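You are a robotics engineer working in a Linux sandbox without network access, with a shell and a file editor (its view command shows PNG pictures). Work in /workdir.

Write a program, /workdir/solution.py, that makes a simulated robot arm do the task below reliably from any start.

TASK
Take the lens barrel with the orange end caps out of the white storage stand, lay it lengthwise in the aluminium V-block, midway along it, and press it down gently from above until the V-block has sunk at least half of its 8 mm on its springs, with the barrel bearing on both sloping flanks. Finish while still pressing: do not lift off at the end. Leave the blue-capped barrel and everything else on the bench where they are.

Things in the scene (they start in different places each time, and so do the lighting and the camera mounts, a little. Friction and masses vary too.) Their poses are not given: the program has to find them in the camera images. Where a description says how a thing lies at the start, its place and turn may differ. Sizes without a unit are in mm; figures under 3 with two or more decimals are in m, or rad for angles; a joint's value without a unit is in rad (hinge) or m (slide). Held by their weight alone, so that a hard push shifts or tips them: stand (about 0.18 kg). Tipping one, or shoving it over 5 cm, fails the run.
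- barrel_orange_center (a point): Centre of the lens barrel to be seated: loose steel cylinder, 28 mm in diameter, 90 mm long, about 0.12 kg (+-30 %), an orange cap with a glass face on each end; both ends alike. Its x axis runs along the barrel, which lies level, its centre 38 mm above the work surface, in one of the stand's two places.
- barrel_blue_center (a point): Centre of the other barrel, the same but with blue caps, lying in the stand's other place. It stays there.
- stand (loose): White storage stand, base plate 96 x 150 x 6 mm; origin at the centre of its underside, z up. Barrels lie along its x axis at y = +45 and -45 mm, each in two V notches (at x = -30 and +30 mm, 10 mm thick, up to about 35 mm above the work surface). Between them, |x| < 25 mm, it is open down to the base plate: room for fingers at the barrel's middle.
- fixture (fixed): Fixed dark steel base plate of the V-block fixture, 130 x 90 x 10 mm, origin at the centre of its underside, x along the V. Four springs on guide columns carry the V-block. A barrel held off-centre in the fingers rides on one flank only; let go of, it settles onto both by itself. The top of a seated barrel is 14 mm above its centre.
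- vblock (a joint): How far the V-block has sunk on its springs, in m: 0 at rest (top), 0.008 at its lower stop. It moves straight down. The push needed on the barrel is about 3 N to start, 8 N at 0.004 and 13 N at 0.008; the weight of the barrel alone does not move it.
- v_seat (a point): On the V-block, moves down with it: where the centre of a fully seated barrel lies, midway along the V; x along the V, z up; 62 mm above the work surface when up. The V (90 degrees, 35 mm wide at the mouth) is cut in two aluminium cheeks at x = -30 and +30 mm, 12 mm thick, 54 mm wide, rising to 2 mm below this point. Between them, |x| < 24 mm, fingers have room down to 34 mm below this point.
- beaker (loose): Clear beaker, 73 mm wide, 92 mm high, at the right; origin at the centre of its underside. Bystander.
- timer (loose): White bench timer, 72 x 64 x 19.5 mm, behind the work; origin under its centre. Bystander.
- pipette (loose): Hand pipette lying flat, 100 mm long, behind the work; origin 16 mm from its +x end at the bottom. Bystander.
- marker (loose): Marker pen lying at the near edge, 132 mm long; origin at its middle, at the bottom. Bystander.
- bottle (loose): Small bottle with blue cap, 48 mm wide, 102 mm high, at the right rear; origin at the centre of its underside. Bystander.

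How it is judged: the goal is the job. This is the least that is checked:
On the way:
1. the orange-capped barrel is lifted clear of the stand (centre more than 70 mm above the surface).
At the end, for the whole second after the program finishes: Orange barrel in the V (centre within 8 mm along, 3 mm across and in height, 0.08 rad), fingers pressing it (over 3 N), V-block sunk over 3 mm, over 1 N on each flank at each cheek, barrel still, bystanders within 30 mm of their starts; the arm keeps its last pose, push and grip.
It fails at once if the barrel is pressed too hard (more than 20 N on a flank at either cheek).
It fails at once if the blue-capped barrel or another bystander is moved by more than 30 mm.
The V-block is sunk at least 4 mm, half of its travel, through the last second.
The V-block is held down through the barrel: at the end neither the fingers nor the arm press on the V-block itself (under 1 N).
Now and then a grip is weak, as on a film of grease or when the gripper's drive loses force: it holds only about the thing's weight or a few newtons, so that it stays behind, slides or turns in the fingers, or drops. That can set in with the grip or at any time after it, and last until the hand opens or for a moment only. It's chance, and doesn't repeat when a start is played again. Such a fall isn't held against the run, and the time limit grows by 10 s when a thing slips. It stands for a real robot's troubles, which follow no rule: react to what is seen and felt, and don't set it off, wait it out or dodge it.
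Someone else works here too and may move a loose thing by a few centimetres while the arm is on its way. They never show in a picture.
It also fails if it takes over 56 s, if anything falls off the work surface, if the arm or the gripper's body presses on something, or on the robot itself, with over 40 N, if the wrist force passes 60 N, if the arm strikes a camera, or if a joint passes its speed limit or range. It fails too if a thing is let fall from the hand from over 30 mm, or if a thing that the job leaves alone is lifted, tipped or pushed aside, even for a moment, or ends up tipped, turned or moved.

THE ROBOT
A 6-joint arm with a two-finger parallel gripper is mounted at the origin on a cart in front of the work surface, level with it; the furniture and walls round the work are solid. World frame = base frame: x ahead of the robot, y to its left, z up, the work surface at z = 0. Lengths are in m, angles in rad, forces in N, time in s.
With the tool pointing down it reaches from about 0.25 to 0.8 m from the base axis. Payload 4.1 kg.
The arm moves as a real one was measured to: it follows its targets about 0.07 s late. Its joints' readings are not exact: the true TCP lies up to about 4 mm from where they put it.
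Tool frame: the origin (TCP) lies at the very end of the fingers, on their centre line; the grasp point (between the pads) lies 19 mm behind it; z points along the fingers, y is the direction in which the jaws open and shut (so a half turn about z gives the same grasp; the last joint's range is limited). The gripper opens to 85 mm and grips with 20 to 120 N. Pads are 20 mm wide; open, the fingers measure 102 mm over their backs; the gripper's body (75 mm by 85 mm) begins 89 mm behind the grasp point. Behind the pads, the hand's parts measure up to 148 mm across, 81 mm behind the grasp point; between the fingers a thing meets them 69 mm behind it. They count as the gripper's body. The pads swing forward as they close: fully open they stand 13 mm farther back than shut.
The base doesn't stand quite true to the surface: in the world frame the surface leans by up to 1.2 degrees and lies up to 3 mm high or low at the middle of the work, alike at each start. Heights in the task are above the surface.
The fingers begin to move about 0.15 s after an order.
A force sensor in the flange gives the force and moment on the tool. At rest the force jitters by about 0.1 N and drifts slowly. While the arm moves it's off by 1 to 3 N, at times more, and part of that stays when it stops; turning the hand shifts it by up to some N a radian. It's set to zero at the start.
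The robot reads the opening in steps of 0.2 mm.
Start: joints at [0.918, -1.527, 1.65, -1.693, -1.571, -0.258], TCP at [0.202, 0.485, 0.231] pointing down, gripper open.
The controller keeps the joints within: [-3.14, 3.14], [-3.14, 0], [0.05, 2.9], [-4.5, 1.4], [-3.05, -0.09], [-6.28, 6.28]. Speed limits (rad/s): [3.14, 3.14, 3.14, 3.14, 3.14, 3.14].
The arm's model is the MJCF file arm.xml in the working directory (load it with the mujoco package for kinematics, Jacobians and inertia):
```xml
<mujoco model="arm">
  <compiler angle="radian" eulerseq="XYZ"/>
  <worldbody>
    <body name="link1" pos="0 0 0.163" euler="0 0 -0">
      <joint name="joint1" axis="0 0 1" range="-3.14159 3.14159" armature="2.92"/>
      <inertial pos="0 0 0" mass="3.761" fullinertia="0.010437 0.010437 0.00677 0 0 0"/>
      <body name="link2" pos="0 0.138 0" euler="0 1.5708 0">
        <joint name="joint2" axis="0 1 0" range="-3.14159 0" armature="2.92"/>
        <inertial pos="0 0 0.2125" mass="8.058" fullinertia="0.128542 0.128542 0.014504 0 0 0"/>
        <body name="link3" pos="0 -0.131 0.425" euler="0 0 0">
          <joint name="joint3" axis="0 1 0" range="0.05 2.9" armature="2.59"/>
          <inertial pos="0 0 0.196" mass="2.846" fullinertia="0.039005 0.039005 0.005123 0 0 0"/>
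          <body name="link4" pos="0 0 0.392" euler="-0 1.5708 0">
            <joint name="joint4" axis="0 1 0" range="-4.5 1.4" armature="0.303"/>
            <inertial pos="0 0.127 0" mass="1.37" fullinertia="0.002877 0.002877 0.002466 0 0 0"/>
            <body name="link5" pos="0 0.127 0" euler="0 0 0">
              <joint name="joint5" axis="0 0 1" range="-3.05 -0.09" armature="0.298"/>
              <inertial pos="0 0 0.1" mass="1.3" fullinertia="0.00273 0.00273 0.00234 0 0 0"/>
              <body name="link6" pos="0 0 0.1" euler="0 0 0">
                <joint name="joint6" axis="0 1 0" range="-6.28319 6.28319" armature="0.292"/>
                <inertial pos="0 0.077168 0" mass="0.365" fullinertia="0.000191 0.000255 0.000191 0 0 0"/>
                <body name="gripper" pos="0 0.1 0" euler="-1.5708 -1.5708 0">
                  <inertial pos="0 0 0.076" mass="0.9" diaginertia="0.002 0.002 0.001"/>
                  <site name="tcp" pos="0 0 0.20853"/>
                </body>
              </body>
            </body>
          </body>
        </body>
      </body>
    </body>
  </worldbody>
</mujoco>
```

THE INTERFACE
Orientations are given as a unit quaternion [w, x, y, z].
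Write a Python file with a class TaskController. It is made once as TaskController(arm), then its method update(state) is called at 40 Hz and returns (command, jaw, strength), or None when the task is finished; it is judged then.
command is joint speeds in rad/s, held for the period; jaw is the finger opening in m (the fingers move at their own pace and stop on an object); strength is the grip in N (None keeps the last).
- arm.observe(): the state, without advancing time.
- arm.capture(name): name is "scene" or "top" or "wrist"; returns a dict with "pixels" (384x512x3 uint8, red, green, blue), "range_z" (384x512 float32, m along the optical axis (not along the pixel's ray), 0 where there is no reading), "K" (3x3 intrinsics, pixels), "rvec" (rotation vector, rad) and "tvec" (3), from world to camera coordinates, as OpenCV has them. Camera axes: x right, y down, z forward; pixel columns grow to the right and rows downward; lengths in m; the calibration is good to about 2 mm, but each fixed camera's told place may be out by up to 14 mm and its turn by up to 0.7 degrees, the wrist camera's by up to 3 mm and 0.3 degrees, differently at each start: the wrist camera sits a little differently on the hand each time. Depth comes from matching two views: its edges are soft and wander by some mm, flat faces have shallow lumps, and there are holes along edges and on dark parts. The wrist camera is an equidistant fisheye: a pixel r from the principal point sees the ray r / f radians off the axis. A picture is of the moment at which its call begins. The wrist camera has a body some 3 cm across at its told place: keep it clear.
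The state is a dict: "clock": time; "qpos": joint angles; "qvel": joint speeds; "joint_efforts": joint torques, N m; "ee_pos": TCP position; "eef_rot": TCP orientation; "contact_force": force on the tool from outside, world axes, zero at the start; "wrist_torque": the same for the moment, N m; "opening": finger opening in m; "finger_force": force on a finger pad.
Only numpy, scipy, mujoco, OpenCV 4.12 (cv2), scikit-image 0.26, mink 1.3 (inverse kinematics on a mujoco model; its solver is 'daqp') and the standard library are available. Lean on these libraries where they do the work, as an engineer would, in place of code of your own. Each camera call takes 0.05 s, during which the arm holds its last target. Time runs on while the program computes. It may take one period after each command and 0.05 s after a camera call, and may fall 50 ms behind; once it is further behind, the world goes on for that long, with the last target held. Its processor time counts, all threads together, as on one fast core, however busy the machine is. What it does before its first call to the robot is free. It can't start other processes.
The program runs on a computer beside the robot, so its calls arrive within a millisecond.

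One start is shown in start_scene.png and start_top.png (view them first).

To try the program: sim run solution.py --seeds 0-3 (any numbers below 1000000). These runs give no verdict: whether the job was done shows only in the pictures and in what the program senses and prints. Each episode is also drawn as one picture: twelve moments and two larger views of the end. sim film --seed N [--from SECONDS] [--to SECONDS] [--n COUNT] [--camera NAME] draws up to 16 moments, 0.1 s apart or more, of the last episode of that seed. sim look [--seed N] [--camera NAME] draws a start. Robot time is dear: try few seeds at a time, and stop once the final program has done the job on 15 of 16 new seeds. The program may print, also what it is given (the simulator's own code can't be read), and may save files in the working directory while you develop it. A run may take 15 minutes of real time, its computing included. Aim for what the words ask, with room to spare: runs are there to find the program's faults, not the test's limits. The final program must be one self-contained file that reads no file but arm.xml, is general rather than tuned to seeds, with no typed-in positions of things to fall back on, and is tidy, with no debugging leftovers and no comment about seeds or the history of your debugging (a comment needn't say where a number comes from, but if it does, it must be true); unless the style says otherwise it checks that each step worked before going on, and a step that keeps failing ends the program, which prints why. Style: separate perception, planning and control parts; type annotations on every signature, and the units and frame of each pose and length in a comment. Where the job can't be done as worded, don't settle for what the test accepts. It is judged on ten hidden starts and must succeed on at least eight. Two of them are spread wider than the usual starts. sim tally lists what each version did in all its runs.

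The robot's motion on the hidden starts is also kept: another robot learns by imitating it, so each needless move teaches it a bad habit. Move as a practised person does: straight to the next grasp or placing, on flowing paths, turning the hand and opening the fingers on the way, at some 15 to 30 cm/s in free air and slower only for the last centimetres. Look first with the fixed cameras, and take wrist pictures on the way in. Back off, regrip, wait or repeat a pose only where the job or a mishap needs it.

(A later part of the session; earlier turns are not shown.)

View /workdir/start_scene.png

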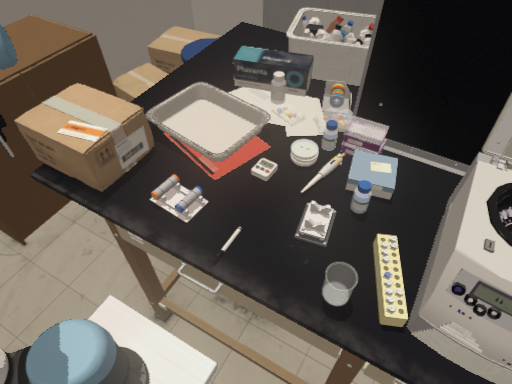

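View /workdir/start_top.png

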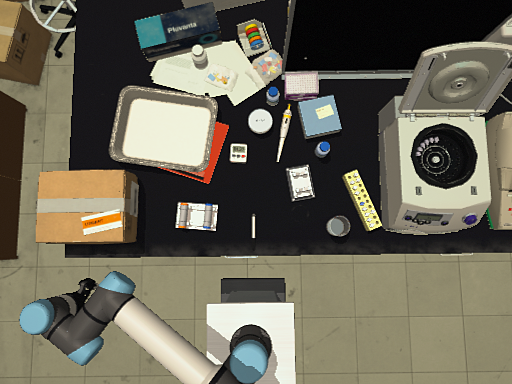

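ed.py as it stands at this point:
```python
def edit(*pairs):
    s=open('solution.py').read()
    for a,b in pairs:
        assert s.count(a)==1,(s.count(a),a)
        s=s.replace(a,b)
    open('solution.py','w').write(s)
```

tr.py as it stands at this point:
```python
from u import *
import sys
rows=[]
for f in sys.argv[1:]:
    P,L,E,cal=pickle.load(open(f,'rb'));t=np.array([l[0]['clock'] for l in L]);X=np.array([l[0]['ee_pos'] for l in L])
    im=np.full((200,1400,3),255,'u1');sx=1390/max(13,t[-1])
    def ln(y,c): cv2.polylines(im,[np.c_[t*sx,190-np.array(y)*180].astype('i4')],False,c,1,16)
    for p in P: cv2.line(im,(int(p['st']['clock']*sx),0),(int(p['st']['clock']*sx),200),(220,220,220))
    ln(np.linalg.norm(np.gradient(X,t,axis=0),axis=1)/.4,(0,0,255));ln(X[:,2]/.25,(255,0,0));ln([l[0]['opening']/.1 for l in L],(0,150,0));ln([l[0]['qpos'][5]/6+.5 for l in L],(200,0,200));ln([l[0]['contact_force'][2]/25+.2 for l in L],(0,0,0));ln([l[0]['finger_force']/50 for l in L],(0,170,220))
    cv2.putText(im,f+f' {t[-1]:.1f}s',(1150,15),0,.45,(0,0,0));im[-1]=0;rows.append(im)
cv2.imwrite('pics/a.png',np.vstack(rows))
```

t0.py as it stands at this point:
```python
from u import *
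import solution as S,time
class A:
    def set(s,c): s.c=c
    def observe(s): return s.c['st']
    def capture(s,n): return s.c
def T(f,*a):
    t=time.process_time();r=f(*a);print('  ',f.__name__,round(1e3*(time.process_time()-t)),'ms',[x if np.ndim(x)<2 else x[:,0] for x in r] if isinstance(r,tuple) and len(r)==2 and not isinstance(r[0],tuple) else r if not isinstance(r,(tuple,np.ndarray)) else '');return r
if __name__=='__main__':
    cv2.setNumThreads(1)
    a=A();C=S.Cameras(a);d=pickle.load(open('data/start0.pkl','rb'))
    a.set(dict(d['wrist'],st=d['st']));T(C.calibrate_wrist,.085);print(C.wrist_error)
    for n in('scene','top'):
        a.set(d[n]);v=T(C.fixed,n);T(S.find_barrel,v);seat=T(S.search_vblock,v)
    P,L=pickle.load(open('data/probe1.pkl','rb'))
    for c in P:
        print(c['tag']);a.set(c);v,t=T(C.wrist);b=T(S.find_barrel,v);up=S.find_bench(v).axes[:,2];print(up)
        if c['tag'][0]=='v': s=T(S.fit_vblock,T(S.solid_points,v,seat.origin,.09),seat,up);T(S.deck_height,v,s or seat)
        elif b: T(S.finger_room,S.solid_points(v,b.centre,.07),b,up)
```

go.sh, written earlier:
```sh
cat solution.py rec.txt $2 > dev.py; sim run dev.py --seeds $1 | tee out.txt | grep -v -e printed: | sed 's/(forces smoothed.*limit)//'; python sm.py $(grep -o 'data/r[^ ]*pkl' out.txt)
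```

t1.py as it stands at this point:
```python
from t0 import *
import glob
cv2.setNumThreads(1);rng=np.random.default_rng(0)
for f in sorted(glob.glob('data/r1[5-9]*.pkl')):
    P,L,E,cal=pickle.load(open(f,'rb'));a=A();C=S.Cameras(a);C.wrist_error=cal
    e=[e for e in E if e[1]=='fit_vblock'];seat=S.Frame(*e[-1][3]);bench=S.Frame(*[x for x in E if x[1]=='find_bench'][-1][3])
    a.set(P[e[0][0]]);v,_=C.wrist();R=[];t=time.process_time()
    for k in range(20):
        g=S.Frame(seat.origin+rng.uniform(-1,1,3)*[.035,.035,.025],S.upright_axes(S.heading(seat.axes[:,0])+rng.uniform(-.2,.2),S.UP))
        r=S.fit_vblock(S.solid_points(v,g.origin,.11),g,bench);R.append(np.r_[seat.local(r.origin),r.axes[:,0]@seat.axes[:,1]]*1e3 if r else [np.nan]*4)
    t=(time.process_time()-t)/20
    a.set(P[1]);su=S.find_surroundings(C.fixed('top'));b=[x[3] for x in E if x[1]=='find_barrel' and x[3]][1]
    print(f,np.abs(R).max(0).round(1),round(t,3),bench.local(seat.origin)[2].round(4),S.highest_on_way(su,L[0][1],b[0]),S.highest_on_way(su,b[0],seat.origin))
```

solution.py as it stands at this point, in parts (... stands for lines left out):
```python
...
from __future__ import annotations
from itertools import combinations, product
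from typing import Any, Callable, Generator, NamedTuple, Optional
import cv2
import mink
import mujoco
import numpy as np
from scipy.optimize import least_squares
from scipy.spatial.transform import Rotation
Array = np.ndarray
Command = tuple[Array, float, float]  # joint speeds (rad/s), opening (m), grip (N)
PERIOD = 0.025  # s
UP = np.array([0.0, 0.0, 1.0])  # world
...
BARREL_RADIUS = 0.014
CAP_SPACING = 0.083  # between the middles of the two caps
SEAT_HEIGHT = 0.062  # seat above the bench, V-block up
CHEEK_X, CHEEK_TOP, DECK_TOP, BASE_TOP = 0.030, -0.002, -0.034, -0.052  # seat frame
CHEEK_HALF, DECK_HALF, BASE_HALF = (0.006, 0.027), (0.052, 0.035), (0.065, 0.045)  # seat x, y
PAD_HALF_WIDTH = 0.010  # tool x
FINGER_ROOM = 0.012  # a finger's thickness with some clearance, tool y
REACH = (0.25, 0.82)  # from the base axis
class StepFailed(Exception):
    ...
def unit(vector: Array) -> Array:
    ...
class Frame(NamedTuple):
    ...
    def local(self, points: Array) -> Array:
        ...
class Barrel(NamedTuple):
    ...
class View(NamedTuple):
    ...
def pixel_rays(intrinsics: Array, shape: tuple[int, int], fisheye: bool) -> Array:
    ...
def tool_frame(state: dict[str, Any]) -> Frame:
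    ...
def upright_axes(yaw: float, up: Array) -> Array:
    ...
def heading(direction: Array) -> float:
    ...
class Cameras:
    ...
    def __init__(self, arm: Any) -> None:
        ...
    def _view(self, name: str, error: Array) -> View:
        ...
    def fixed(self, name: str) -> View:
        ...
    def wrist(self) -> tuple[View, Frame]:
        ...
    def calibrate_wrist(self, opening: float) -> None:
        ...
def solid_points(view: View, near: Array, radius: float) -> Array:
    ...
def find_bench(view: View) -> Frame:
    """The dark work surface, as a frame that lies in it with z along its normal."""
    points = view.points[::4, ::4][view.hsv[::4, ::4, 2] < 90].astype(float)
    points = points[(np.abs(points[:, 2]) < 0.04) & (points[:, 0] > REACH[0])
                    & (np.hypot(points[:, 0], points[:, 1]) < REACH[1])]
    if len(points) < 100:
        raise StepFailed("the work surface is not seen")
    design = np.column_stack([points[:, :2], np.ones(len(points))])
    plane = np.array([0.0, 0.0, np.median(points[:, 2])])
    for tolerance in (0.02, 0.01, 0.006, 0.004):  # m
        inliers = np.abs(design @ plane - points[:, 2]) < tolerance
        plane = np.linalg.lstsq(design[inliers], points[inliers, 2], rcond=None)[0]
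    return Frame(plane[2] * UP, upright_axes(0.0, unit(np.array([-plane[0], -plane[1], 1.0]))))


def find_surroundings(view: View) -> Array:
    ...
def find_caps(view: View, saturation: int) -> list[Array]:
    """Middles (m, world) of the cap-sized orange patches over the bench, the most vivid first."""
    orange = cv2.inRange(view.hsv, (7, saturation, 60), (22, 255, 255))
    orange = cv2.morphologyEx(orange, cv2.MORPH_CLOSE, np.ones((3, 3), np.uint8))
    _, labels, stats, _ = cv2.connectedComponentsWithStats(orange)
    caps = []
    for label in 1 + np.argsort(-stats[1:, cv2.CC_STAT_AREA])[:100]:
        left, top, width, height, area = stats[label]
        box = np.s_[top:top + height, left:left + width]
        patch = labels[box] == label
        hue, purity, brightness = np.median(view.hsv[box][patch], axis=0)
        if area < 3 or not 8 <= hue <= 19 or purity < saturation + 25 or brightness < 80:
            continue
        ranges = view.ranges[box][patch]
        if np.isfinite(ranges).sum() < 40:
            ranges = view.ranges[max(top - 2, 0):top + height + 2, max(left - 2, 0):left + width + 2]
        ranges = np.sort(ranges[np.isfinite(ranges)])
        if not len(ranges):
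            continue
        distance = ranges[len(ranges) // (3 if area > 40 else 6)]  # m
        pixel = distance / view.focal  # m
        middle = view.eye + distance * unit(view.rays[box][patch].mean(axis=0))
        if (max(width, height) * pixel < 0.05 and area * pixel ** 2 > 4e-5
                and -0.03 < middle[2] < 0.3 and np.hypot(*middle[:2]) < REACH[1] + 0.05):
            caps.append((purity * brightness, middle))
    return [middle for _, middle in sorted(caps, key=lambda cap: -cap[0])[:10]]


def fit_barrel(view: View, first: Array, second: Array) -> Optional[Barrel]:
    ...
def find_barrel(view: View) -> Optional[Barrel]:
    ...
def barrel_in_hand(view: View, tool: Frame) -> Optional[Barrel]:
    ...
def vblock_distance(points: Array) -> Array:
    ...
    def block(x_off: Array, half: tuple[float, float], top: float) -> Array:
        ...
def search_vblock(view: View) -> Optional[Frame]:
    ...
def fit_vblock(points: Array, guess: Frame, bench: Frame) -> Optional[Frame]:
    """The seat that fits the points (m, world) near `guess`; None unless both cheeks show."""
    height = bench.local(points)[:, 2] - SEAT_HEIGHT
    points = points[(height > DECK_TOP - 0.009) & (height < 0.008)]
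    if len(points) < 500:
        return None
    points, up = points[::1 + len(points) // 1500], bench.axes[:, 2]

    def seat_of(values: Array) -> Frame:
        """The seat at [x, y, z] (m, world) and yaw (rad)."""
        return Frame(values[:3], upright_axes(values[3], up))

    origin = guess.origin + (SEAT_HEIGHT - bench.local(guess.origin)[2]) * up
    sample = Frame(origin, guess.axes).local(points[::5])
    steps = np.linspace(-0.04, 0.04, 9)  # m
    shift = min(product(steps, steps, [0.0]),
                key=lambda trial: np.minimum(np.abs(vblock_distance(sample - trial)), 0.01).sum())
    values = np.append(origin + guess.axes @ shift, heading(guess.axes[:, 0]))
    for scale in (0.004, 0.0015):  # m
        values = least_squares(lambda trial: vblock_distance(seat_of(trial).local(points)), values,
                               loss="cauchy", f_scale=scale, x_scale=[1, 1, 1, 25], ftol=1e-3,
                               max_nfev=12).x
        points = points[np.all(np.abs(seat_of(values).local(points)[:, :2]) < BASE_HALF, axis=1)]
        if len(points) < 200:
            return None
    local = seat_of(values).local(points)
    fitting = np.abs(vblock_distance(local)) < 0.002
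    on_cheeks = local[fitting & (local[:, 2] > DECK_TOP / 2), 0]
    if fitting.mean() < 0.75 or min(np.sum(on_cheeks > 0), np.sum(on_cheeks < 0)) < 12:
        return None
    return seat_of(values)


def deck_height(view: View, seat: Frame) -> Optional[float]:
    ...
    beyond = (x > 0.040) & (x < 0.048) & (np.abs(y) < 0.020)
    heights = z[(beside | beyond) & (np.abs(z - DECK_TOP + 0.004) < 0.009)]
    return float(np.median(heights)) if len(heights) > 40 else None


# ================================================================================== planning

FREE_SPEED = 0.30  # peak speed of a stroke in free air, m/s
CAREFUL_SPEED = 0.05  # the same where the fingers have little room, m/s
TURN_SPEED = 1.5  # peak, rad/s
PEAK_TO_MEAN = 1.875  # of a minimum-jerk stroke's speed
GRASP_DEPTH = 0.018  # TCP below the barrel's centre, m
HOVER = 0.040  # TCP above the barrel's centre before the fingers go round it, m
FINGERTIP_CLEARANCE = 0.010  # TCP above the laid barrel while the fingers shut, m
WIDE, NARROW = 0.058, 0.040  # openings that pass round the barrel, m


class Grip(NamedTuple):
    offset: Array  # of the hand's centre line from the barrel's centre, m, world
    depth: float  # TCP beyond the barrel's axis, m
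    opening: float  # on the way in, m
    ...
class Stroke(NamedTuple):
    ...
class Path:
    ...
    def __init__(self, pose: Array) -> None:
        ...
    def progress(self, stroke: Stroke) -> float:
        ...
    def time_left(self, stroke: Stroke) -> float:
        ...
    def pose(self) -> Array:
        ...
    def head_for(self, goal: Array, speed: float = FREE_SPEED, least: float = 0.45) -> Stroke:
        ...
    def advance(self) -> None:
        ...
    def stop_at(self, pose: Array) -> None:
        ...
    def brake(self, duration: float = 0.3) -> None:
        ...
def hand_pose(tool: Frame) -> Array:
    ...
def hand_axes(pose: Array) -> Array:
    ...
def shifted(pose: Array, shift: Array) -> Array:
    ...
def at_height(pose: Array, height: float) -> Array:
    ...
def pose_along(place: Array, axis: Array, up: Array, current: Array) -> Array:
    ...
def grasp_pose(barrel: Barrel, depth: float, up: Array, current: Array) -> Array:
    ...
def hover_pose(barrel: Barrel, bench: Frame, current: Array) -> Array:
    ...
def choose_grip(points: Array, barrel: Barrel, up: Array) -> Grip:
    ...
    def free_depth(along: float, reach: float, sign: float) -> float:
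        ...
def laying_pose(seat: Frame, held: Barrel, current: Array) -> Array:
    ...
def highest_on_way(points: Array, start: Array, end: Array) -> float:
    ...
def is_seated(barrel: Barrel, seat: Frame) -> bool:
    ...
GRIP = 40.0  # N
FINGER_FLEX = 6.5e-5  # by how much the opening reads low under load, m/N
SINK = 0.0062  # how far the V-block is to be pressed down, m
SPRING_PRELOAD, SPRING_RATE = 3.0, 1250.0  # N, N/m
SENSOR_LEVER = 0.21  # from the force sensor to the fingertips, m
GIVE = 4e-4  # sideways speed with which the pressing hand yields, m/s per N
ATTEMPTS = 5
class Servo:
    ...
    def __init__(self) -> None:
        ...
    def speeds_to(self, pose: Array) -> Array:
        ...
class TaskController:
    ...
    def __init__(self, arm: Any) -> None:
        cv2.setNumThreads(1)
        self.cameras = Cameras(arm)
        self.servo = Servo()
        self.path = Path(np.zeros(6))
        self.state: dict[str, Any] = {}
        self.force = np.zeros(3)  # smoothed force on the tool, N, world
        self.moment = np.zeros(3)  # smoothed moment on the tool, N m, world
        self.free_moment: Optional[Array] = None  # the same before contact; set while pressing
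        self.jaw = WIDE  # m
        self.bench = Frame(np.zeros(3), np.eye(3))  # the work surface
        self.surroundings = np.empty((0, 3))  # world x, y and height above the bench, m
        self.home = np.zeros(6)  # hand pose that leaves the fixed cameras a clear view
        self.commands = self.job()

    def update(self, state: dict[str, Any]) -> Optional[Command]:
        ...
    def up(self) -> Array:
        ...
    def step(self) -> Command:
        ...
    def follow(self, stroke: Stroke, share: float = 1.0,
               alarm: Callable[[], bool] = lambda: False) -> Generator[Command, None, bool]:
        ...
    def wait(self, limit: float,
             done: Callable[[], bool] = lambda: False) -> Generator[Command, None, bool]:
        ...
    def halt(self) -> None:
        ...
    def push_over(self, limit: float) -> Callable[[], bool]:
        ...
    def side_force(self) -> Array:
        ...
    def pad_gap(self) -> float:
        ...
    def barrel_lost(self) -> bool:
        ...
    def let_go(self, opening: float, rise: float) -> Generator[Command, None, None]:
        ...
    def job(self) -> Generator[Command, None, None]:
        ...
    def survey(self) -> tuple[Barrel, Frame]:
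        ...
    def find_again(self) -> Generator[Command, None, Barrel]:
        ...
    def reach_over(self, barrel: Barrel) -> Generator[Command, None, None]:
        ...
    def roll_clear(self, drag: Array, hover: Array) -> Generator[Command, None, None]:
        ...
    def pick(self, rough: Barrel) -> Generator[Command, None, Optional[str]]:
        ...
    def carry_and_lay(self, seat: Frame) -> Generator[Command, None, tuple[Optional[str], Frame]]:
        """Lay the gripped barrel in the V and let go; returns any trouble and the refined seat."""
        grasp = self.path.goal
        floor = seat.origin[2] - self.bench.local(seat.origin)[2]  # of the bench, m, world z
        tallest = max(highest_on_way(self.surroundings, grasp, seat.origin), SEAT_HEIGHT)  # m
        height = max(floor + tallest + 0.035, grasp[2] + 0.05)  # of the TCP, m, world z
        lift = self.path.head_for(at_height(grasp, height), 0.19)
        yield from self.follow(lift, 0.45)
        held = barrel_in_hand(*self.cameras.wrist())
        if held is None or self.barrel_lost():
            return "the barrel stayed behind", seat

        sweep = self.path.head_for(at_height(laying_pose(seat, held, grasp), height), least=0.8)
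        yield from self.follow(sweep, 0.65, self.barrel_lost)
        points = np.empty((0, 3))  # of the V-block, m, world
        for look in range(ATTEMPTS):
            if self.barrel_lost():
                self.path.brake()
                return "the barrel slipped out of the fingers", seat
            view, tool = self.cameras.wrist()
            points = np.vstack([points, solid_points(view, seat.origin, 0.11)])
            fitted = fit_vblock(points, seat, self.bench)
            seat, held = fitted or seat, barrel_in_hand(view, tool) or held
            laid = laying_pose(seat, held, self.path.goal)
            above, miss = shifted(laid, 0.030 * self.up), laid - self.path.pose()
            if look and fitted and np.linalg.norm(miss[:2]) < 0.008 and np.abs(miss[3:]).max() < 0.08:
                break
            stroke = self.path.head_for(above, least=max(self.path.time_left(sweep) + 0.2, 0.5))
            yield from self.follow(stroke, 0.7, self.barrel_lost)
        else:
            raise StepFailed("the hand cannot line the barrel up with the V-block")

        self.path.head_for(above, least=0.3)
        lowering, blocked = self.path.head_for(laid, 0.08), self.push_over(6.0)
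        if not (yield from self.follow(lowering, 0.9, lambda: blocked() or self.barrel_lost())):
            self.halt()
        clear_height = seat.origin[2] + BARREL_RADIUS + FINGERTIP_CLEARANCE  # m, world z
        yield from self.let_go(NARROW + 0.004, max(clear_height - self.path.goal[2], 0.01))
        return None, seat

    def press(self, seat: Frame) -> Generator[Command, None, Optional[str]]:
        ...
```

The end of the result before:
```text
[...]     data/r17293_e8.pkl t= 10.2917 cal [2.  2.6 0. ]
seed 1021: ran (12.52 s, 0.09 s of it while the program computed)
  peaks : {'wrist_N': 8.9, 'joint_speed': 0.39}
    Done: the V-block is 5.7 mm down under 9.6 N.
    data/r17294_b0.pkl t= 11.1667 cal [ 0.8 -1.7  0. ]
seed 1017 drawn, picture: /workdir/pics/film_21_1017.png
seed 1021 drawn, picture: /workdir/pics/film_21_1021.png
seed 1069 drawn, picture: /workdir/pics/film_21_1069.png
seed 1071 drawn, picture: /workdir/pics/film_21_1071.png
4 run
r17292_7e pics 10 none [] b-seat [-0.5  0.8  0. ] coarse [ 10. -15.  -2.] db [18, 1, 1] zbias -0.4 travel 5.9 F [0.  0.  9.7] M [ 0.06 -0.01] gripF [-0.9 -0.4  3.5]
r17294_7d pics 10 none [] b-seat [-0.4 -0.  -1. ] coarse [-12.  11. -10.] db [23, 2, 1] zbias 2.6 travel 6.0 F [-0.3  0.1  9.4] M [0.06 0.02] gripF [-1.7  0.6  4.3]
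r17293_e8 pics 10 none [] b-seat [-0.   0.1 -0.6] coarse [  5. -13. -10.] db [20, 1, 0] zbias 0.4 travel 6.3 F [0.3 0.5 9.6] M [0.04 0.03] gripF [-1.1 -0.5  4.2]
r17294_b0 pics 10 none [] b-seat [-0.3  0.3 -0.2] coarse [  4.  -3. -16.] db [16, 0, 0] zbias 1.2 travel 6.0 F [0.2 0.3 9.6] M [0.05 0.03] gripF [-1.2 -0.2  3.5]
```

```bash
cd /workdir; python - <<'E'
from ed import edit
edit(("not 8 <= hue <= 19","not 9 <= hue <= 19"),
('''        points = np.empty((0, 3))  # of the V-block, m, world
''',''),
('''            points = np.vstack([points, solid_points(view, seat.origin, 0.11)])
            fitted = fit_vblock(points, seat, self.bench)
''','''            self.vblock_points.append(solid_points(view, seat.origin, 0.11))
            fitted = fit_vblock(np.vstack(self.vblock_points), seat, self.bench)
'''),
('''        self.home = np.zeros(6)''','''        self.vblock_points: list[Array] = []  # from each wrist picture of the V-block, m, world
        self.home = np.zeros(6)'''))
E
cat > mv.txt <<'E'
_fb=find_barrel; _lp=laying_pose; _pr=TaskController.press; _S={'laid':False}
def find_barrel(v):
    b=_fb(v)
    if b and _A.pics[-1]['st']['ee_pos'][2]>.22 and len(_A.pics)<5:
        _S.setdefault('d',np.array([.015,.04*(1 if b.axis[0]*b.axis[1]>0 else -1),0])); b=Barrel(b.centre+_S['d'],b.axis)
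    return b
def laying_pose(seat,h,c):
    return shifted(_lp(seat,h,c),seat.axes[:,0]*(0 if _S['laid'] else .009))
def _press(s,seat):
    _S['laid']=True
    return (yield from _pr(s,seat))
TaskController.press=_press
E
bash go.sh 8,13,15 mv.txt; python tr.py $(grep -o 'data/r[^ ]*pkl' out.txt) data/r17292_7e.pkl
```

View /workdir/pics/a.png

```bash
cd /workdir; sed -n '/= control/,$p' solution.py
```

```text
seed 8: ran (16.62 s, 0.1 s of it while the program computed)
  peaks : {'wrist_N': 8.93, 'joint_speed': 0.2}
    8.2 s: the barrel is not seen seated midway in the V; looking for it again.
    Done: the V-block is 5.7 mm down under 9.5 N.
    data/r17460_59.pkl t= 15.275 cal [-1.3  0.3  0. ]
seed 13: ran (14.45 s, 0.1 s of it while the program computed)
  peaks : {'wrist_N': 5.51, 'joint_speed': 0.39}
    8.1 s: the barrel is not seen seated midway in the V; looking for it again.
    Stopped: the hand cannot line the barrel up with the V-block.
    data/r17441_2f.pkl t= 13.15 cal [0.  2.9 0. ]
seed 15: ran (16.48 s, 0.11 s of it while the program computed)
  peaks : {'wrist_N': 8.94, 'joint_speed': 0.3}
    8.1 s: the barrel is not seen seated midway in the V; looking for it again.
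    Done: the V-block is 5.6 mm down under 9.8 N.
    data/r17464_74.pkl t= 15.1333 cal [-0.  -1.6  0. ]
seed 8 drawn, picture: /workdir/pics/film_24_8.png
seed 13 drawn, picture: /workdir/pics/film_24_13.png
seed 15 drawn, picture: /workdir/pics/film_24_15.png
3 run
r17460_59 pics 19 none [] b-seat [-0.6  0.3 -0.4] coarse [ 1. -2.  6.] db [4, 3, 2] zbias 1.2 travel 6.2 F [0.2 0.5 9.4] M [0.06 0.02] gripF [-0.5  0.4  2. ]
r17441_2f pics 20 none [(16, 'fit_vblock'), (17, 'fit_vblock'), (18, 'fit_vblock'), (19, 'fit_vblock')] b-seat [-0.1 -0.  29.9] coarse [11. 11.  1.] db [17, 1, 1] zbias 31.3 travel -0.0 F [-0. -0. -0.] M [-0. -0.] gripF [-1.2  0.6  4.3]
r17464_74 pics 19 none [(2, 'find_barrel')] b-seat [-1.2  0.3 -0.4] coarse [-3. 11. -2.] db [11, 2, 2] zbias 3.4 travel 5.7 F [0.3 0.7 9.6] M [0.03 0.06] gripF [-0.7  0.   2.3]
```

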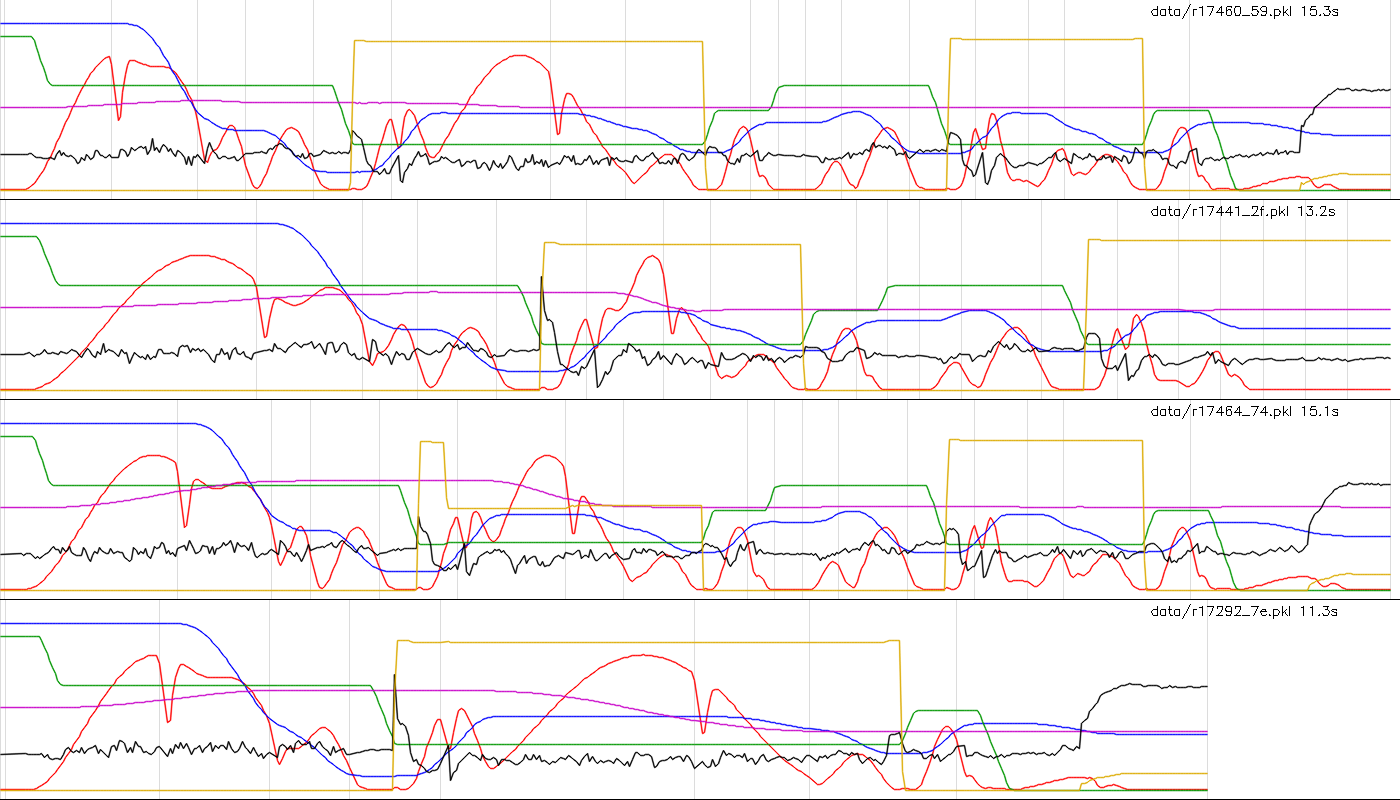

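```text
# =================================================================================== control

GRIP = 40.0  # N
FINGER_FLEX = 6.5e-5  # by how much the opening reads low under load, m/N
SINK = 0.0062  # how far the V-block is to be pressed down, m
SPRING_PRELOAD, SPRING_RATE = 3.0, 1250.0  # N, N/m
SENSOR_LEVER = 0.21  # from the force sensor to the fingertips, m
GIVE = 4e-4  # sideways speed with which the pressing hand yields, m/s per N
ATTEMPTS = 5


class Servo:
    """Joint speeds that take the arm's target along the hand poses."""

    def __init__(self) -> None:
        model = mujoco.MjModel.from_xml_path("arm.xml")
        self.target = mink.Configuration(model)
        self.task = mink.FrameTask("tcp", "site", position_cost=1.0, orientation_cost=0.3)
        speeds = {model.joint(index).name: 2.0 for index in range(model.njnt)}  # rad/s
        self.limits = [mink.ConfigurationLimit(model, min_distance_from_limits=0.03),
                       mink.VelocityLimit(model, speeds)]

    def speeds_to(self, pose: Array) -> Array:
        """Joint speeds (rad/s) that reach the hand pose in one period."""
        turn = mink.SO3.from_matrix(hand_axes(pose))
        self.task.set_target(mink.SE3.from_rotation_and_translation(turn, pose[:3]))
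        speeds = mink.solve_ik(self.target, [self.task], PERIOD, "daqp", damping=1e-6,
                               limits=self.limits)
        self.target.integrate_inplace(speeds, PERIOD)
        return speeds


class TaskController:
    """Runs the job as a generator of commands, one for each period."""

    def __init__(self, arm: Any) -> None:
        cv2.setNumThreads(1)
        self.cameras = Cameras(arm)
        self.servo = Servo()
        self.path = Path(np.zeros(6))
        self.state: dict[str, Any] = {}
        self.force = np.zeros(3)  # smoothed force on the tool, N, world
        self.moment = np.zeros(3)  # smoothed moment on the tool, N m, world
        self.free_moment: Optional[Array] = None  # the same before contact; set while pressing
        self.jaw = WIDE  # m
        self.bench = Frame(np.zeros(3), np.eye(3))  # the work surface
        self.surroundings = np.empty((0, 3))  # world x, y and height above the bench, m
        self.vblock_points: list[Array] = []  # from each wrist picture of the V-block, m, world
        self.home = np.zeros(6)  # hand pose that leaves the fixed cameras a clear view
        self.commands = self.job()

    def update(self, state: dict[str, Any]) -> Optional[Command]:
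        self.state = state
        self.force = self.force + 0.5 * (np.asarray(state["contact_force"]) - self.force)
        self.moment = self.moment + 0.5 * (np.asarray(state["wrist_torque"]) - self.moment)
        try:
            return next(self.commands, None)
        except StepFailed as reason:
            print(f"Stopped: {reason}.")
            return None

    @property
    def up(self) -> Array:
        """The bench's normal, world."""
        return self.bench.axes[:, 2]

    # ------------------------------------------------------------------------------ moving

    def step(self) -> Command:
        self.path.advance()
        self.path.goal = shifted(self.path.goal, GIVE * PERIOD * self.side_force())
        return self.servo.speeds_to(self.path.pose()), self.jaw, GRIP

    def follow(self, stroke: Stroke, share: float = 1.0,
               alarm: Callable[[], bool] = lambda: False) -> Generator[Command, None, bool]:
        """Move on until `share` of the stroke's time has passed; False if the alarm comes first."""
        while self.path.progress(stroke) < share:
            if alarm():
                return False
            yield self.step()
        return True

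    def wait(self, limit: float,
             done: Callable[[], bool] = lambda: False) -> Generator[Command, None, bool]:
        """Move on until `done`, for at most `limit` (s); whether it came true."""
        for _ in range(round(limit / PERIOD)):
            if done():
                return True
            yield self.step()
        return done()

    def halt(self) -> None:
        """Stay where the hand is now."""
        pose = self.path.pose()
        self.path.stop_at(shifted(pose, self.state["ee_pos"] - pose[:3]))

    def push_over(self, limit: float) -> Callable[[], bool]:
        """An alarm for the upward force on the tool rising by `limit` (N) from now."""
        rest = self.force[2]
        return lambda: self.force[2] - rest > limit

    def side_force(self) -> Array:
        """Sideways force on the pressing fingertips (N, world), from the wrist's moment."""
        if self.free_moment is None:
            return np.zeros(3)
        return np.cross(self.up, self.moment - self.free_moment) / SENSOR_LEVER

    def pad_gap(self) -> float:
        """Distance between the pads, m."""
        return self.state["opening"] + FINGER_FLEX * self.state["finger_force"]

    def barrel_lost(self) -> bool:
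        return self.pad_gap() < 2 * BARREL_RADIUS - 0.005

    def let_go(self, opening: float, rise: float) -> Generator[Command, None, None]:
        """Open to `opening` (m) and draw the fingers back by `rise` (m)."""
        self.jaw = opening
        if not (yield from self.wait(1.5, lambda: self.state["opening"] > NARROW - 0.005)):
            raise StepFailed("the fingers do not open")
        back = shifted(self.path.goal, -rise * hand_axes(self.path.goal)[:, 2])
        yield from self.follow(self.path.head_for(back, least=0.55), 0.75)

    # ------------------------------------------------------------------------------- steps

    def job(self) -> Generator[Command, None, None]:
        self.servo.target.update(np.asarray(self.state["qpos"], float))
        self.home = hand_pose(tool_frame(self.state))
        self.path.stop_at(self.home)
        self.cameras.calibrate_wrist(self.state["opening"])
        barrel, seat = self.survey()
        for _ in range(ATTEMPTS):
            if is_seated(barrel, seat):
                trouble = None
                yield from self.reach_over(barrel)
            else:
                trouble = yield from self.pick(barrel)
                if trouble is None:
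                    trouble, seat = yield from self.carry_and_lay(seat)
            if trouble is None:
                trouble = yield from self.press(seat)
            if trouble is None:
                return
            print(f"{self.state['clock']:.1f} s: {trouble}; looking for it again.")
            barrel = yield from self.find_again()
        raise StepFailed(f"after {ATTEMPTS} attempts, {trouble}")

    def survey(self) -> tuple[Barrel, Frame]:
        """The barrel and the seat as the fixed cameras see them."""
        barrel, seat = None, None
        for name in ("top", "scene") * 2:
            view = self.cameras.fixed(name)
            if name == "top":
                self.surroundings = find_surroundings(view)
            barrel = barrel or find_barrel(view)
            seat = seat or search_vblock(view)
            if barrel and seat:
                return barrel, seat
        raise StepFailed(f"the {'V-block' if barrel else 'orange-capped barrel'} is not seen")

    def find_again(self) -> Generator[Command, None, Barrel]:
        """The barrel at rest after a mishap; the arm draws aside only if no camera shows it."""
        self.jaw = WIDE
        earlier, misses = None, 0
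        for _ in range(30):
            yield from self.wait(0.25)
            barrel = (find_barrel(self.cameras.wrist()[0]) or find_barrel(self.cameras.fixed("scene"))
                      or find_barrel(self.cameras.fixed("top")))
            if barrel and earlier and np.linalg.norm(barrel.centre - earlier.centre) < 0.003:
                return barrel
            earlier = barrel
            if barrel is None:
                misses += 1
                if misses == 2:
                    self.path.head_for(at_height(self.path.goal, self.home[2]))
                elif misses == 7:
                    self.path.head_for(self.home)
        raise StepFailed("the barrel is not seen at rest anywhere on the bench")

    def reach_over(self, barrel: Barrel) -> Generator[Command, None, None]:
        """Sweep towards the hover pose over the barrel, and return just before it is reached."""
        start, least = self.path.goal, 0.45  # hand pose; s
        level = Barrel(barrel.centre, upright_axes(heading(barrel.axis), self.up)[:, 0])
        hover = hover_pose(level, self.bench, start)
        if np.linalg.norm(hover[:2] - start[:2]) > 0.02:
            height = max(start[2], hover[2], highest_on_way(self.surroundings, start, hover) + 0.025)
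            if height > start[2]:
                yield from self.follow(self.path.head_for(at_height(start, height)), 0.5)
            sweep = self.path.head_for(at_height(hover, height))
            drop_time = PEAK_TO_MEAN * (height - hover[2]) / FREE_SPEED  # s
            yield from self.follow(sweep, max(0.5, 0.95 - drop_time / sweep.duration))
            view, _ = self.cameras.wrist()
            self.bench = find_bench(view)
            hover = hover_pose(find_barrel(view) or level, self.bench, hover)
            least = max(least, self.path.time_left(sweep) + 0.2)
        yield from self.follow(self.path.head_for(hover, least=least), 0.75)

    def roll_clear(self, drag: Array, hover: Array) -> Generator[Command, None, None]:
        """Roll the barrel between the fingertips by `drag` (m, world), and hover over it again."""
        rest = self.force  # N, world
        stroke = self.path.head_for(shifted(self.path.goal, drag), CAREFUL_SPEED)
        if not (yield from self.follow(stroke, 1.0, lambda: np.linalg.norm(self.force - rest) > 6.0)):
            self.halt()
        yield from self.wait(0.3)
        yield from self.follow(self.path.head_for(shifted(hover, drag)), 0.9)

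    def pick(self, rough: Barrel) -> Generator[Command, None, Optional[str]]:
        """Grip the barrel, known roughly (world); returns what went wrong, if anything."""
        yield from self.reach_over(rough)
        for _ in range(ATTEMPTS):
            view, _ = self.cameras.wrist()
            barrel = find_barrel(view)
            if barrel is None:
                return "the barrel is not under the hand"
            grip = choose_grip(solid_points(view, barrel.centre, 0.07), barrel, self.up)
            self.jaw = grip.opening
            aim = Barrel(barrel.centre + grip.offset, barrel.axis)
            hover = hover_pose(aim, self.bench, self.path.goal)
            miss = hover - self.path.pose()
            correction = self.path.head_for(hover, 0.15, 0.35)
            if np.linalg.norm(miss[:2]) > 0.010 or np.abs(miss[3:]).max() > 0.15:
                yield from self.follow(correction, 0.9)
                continue
            speed = 0.14 if grip.depth >= GRASP_DEPTH else CAREFUL_SPEED  # m/s
            descent = self.path.head_for(grasp_pose(aim, grip.depth, self.up, hover), speed)
            clear = yield from self.follow(descent, 0.9, self.push_over(8.0))
            if not clear:
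                self.halt()
            now = find_barrel(self.cameras.wrist()[0]) or barrel
            if not clear or np.linalg.norm(now.centre - barrel.centre) > 0.008:
                yield from self.follow(self.path.head_for(hover))
                return "the fingers did not come down round the barrel"
            if grip.drag is None:
                break
            yield from self.roll_clear(grip.drag, hover)
        else:
            return "the barrel does not lie still with room for the fingers"

        self.jaw = 0.0
        yield from self.wait(0.8, lambda: self.state["finger_force"] > GRIP / 2 or self.barrel_lost())
        yield from self.wait(0.05)
        if abs(self.pad_gap() - 2 * BARREL_RADIUS) > 0.004:
            yield from self.let_go(grip.opening, HOVER + grip.depth)
            return "the fingers did not close on the barrel"
        return None

    def carry_and_lay(self, seat: Frame) -> Generator[Command, None, tuple[Optional[str], Frame]]:
        """Lay the gripped barrel in the V and let go; returns any trouble and the refined seat."""
        grasp = self.path.goal
        floor = seat.origin[2] - self.bench.local(seat.origin)[2]  # of the bench, m, world z
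        tallest = max(highest_on_way(self.surroundings, grasp, seat.origin), SEAT_HEIGHT)  # m
        height = max(floor + tallest + 0.035, grasp[2] + 0.05)  # of the TCP, m, world z
        lift = self.path.head_for(at_height(grasp, height), 0.19)
        yield from self.follow(lift, 0.45)
        held = barrel_in_hand(*self.cameras.wrist())
        if held is None or self.barrel_lost():
            return "the barrel stayed behind", seat

        sweep = self.path.head_for(at_height(laying_pose(seat, held, grasp), height), least=0.8)
        yield from self.follow(sweep, 0.65, self.barrel_lost)
        for look in range(ATTEMPTS):
            if self.barrel_lost():
                self.path.brake()
                return "the barrel slipped out of the fingers", seat
            view, tool = self.cameras.wrist()
            self.vblock_points.append(solid_points(view, seat.origin, 0.11))
            fitted = fit_vblock(np.vstack(self.vblock_points), seat, self.bench)
            seat, held = fitted or seat, barrel_in_hand(view, tool) or held
            laid = laying_pose(seat, held, self.path.goal)
            above, miss = shifted(laid, 0.030 * self.up), laid - self.path.pose()
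            if look and fitted and np.linalg.norm(miss[:2]) < 0.008 and np.abs(miss[3:]).max() < 0.08:
                break
            stroke = self.path.head_for(above, least=max(self.path.time_left(sweep) + 0.2, 0.5))
            yield from self.follow(stroke, 0.7, self.barrel_lost)
        else:
            raise StepFailed("the hand cannot line the barrel up with the V-block")

        self.path.head_for(above, least=0.3)
        lowering, blocked = self.path.head_for(laid, 0.08), self.push_over(6.0)
        if not (yield from self.follow(lowering, 0.9, lambda: blocked() or self.barrel_lost())):
            self.halt()
        clear_height = seat.origin[2] + BARREL_RADIUS + FINGERTIP_CLEARANCE  # m, world z
        yield from self.let_go(NARROW + 0.004, max(clear_height - self.path.goal[2], 0.01))
        return None, seat

    def press(self, seat: Frame) -> Generator[Command, None, Optional[str]]:
        """Press the laid barrel with shut fingertips and stay; returns any trouble."""
        view, _ = self.cameras.wrist()
        barrel, deck_up = find_barrel(view), deck_height(view, seat)
        if barrel is None or deck_up is None or not is_seated(barrel, seat):
            return "the barrel is not seen seated midway in the V"
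        self.jaw = 0.0
        crest = seat.local(barrel.centre) * [0, 1, 1] + BARREL_RADIUS * UP  # m, seat
        top = pose_along(seat.origin + seat.axes @ crest, barrel.axis, self.up, self.path.goal)
        self.path.head_for(shifted(top, FINGERTIP_CLEARANCE * self.up))
        if not (yield from self.wait(1.5, lambda: self.state["opening"] < 0.015)):
            raise StepFailed("the fingers do not shut above the barrel")

        rest, free_moment = self.force[2], self.moment  # N; N m, world
        touch_force, too_hard = SPRING_PRELOAD + 1.5, self.push_over(17.0)  # N; alarm
        descent = self.path.head_for(shifted(top, -(SINK + 0.008) * self.up), 0.03)
        if (yield from self.follow(descent, 1.0, self.push_over(touch_force))):
            yield from self.follow(self.path.head_for(shifted(top, HOVER * self.up)))
            return "the fingertips did not meet the barrel"
        self.free_moment = free_moment
        sunk = (self.force[2] - rest - SPRING_PRELOAD) / SPRING_RATE  # m
        self.path.stop_at(self.path.pose())
        sunk += self.state["ee_pos"][2] - self.path.goal[2]  # once the arm has caught up
        for _ in range(ATTEMPTS):
            stroke = self.path.head_for(shifted(self.path.goal, (sunk - SINK) * self.up), 0.02, 0.3)
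            if not (yield from self.follow(stroke, 1.0, lambda: sunk < SINK and too_hard())):
                self.halt()
            yield from self.wait(0.2)
            yield from self.wait(1.0, lambda: np.linalg.norm(self.side_force()) < 0.3)
            deck = deck_height(self.cameras.wrist()[0], seat)
            if deck is None:
                sunk = SINK
                continue
            sunk, push = deck_up - deck, self.force[2] - rest  # m, N
            if abs(sunk - SINK) < 0.001 and push > touch_force:
                print(f"Done: the V-block is {1000 * sunk:.1f} mm down under {push:.1f} N.")
                return None
        raise StepFailed("the V-block is not seen to sink as it should")
```

```bash
cd /workdir; python - <<'E'
from ed import edit
edit(("None unless both cheeks show","None unless both flanks show"),
("(local[:, 2] > DECK_TOP / 2), 0]","(local[:, 2] > DECK_TOP / 2), 1]"),
('''        if held is None or self.barrel_lost():
            return "the barrel stayed behind", seat
''','''        if held is None:
            yield from self.follow(lift, 1.0, self.barrel_lost)
            held = Barrel(np.array([0.0, 0.0, -GRASP_DEPTH]), np.array([1.0, 0.0, 0.0]))  # m, tool
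        if self.barrel_lost():
            return "the barrel stayed behind", seat
'''),
('''        yield from self.follow(sweep, 0.65, self.barrel_lost)
''','''        yield from self.wait(sweep.duration, lambda: self.barrel_lost() or np.linalg.norm(
            self.state["ee_pos"][:2] - seat.origin[:2]) < SIDE_VIEW)
'''),
("WIDE, NARROW =","SIDE_VIEW = 0.10  # from this far to one side the held barrel does not hide the V-block, m\nWIDE, NARROW ="),
('''        lift = self.path.head_for(at_height(grasp, height), 0.19)
''','''        lift = self.path.head_for(at_height(grasp, height), LIFT_SPEED)
'''),
("FREE_SPEED = 0.30  # peak speed of a stroke in free air, m/s\nCAREFUL_SPEED = 0.05  # the same where the fingers have little room, m/s\n",
"# Peak speeds of the strokes, m/s.\nFREE_SPEED, LIFT_SPEED, GRASP_SPEED, LAY_SPEED = 0.30, 0.19, 0.14, 0.08\nCAREFUL_SPEED, TOUCH_SPEED, PRESS_SPEED = 0.05, 0.03, 0.02\n"),
("head_for(hover, 0.15, 0.35)","head_for(hover, GRASP_SPEED, 0.35)"),
("speed = 0.14 if","speed = GRASP_SPEED if"),
("head_for(laid, 0.08)","head_for(laid, LAY_SPEED)"),
("self.up), 0.03)","self.up), TOUCH_SPEED)"),
("            stroke = self.path.head_for(shifted(self.path.goal, (sunk - SINK) * self.up), 0.02, 0.3)",
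"            pressed = shifted(self.path.goal, (sunk - SINK) * self.up)\n            stroke = self.path.head_for(pressed, PRESS_SPEED, 0.3)"),
("    for tolerance in","    for tolerance in"))
E
cat > t5.py <<'E'
from t0 import *
import glob
rng=np.random.default_rng(0)
for f in sorted(glob.glob('data/r1[5-9]*.pkl')):
    P,L,E,cal=pickle.load(open(f,'rb'));a=A();C=S.Cameras(a);C.wrist_error=cal
    e=[e for e in E if e[1]=='fit_vblock' and e[3]];seat=S.Frame(*e[-1][3]);bench=S.Frame(*[x for x in E if x[1]=='find_bench'][-1][3])
    a.set(P[e[-1][0]]);v,t=C.wrist();R=[]
    for k in range(6):
        g=S.Frame(seat.origin+rng.uniform(-1,1,3)*.02,S.upright_axes(S.heading(seat.axes[:,0])+rng.uniform(-.1,.1),S.UP))
        r=S.fit_vblock(S.solid_points(v,g.origin,.11),g,bench);R.append(np.r_[seat.local(r.origin),r.axes[:,0]@seat.axes[:,1]]*1e3 if r else [np.nan]*4)
    print(f,np.abs(R).max(0).round(1),'cam',t.local(v.eye))
E
OMP_NUM_THREADS=1 python t5.py; bash go.sh 13 mv.txt
```

```text
data/r15188_45.pkl [nan nan nan nan] cam [ 0.0841  0.0098 -0.19  ]
data/r15189_04.pkl [0.3 1.9 0.  6.9] cam [ 0.0823  0.0075 -0.19  ]
data/r15193_3f.pkl [nan nan nan nan] cam [ 0.0821  0.0078 -0.19  ]
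data/r15199_2c.pkl [0.6 2.  0.3 4.6] cam [ 0.0852  0.0074 -0.19  ]
data/r15213_1f.pkl [0.  1.8 0.2 3.5] cam [ 0.0809  0.007  -0.19  ]
data/r15214_ea.pkl [0.  1.8 0.  0.9] cam [ 0.083  0.007 -0.19 ]
data/r15442_19.pkl [ 0.1  1.7  0.3 10.9] cam [ 0.0825  0.0067 -0.19  ]
data/r15446_48.pkl [ 0.3  1.3  0.1 10.8] cam [ 0.0831  0.0087 -0.19  ]
data/r15455_9d.pkl [ 0.4  1.5  0.2 18.1] cam [ 0.0834  0.0089 -0.19  ]
data/r15462_63.pkl [ 0.9  2.5  0.2 19.6] cam [ 0.0849  0.007  -0.19  ]
data/r15465_9b.pkl [nan nan nan nan] cam [ 0.0814  0.0079 -0.19  ]
data/r16711_e0.pkl [nan nan nan nan] cam [ 0.0842  0.0099 -0.19  ]
data/r17292_7e.pkl [ 0.7  2.3  0.1 10.4] cam [ 0.0837  0.0063 -0.19  ]
data/r17293_e8.pkl [nan nan nan nan] cam [ 0.0802  0.0066 -0.19  ]
data/r17294_7d.pkl [nan nan nan nan] cam [ 0.0815  0.0056 -0.19  ]
data/r17294_b0.pkl [ 0.4  1.5  0.1 16.7] cam [ 0.0814  0.0109 -0.19  ]
data/r17441_2f.pkl [0.  2.7 0.  7.9] cam [ 0.0821  0.0063 -0.19  ]
data/r17460_59.pkl [0.2 1.3 0.3 7. ] cam [ 0.0834  0.0089 -0.19  ]
data/r17464_74.pkl [ 0.3  2.   0.1 15.5] cam [ 0.0822  0.0108 -0.19  ]
seed 13: ran (16.57 s, 0.1 s of it while the program computed)
  peaks : {'wrist_N': 9.54, 'joint_speed': 0.38}
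    8.1 s: the barrel is not seen seated midway in the V; looking for it again.
    Done: the V-block is 6.3 mm down under 9.0 N.
    data/r17526_6c.pkl t= 15.225 cal [0.  2.9 0. ]
seed 13 drawn, picture: /workdir/pics/film_25_13.png
1 run
r17526_6c pics 19 none [] b-seat [-0.3  0.2 -0.6] coarse [11. 12.  1.] db [17, 1, 1] zbias 3.4 travel 6.5 F [0.9 0.8 8.9] M [0.07 0.01] gripF [-1.3  0.3  4.1]
```

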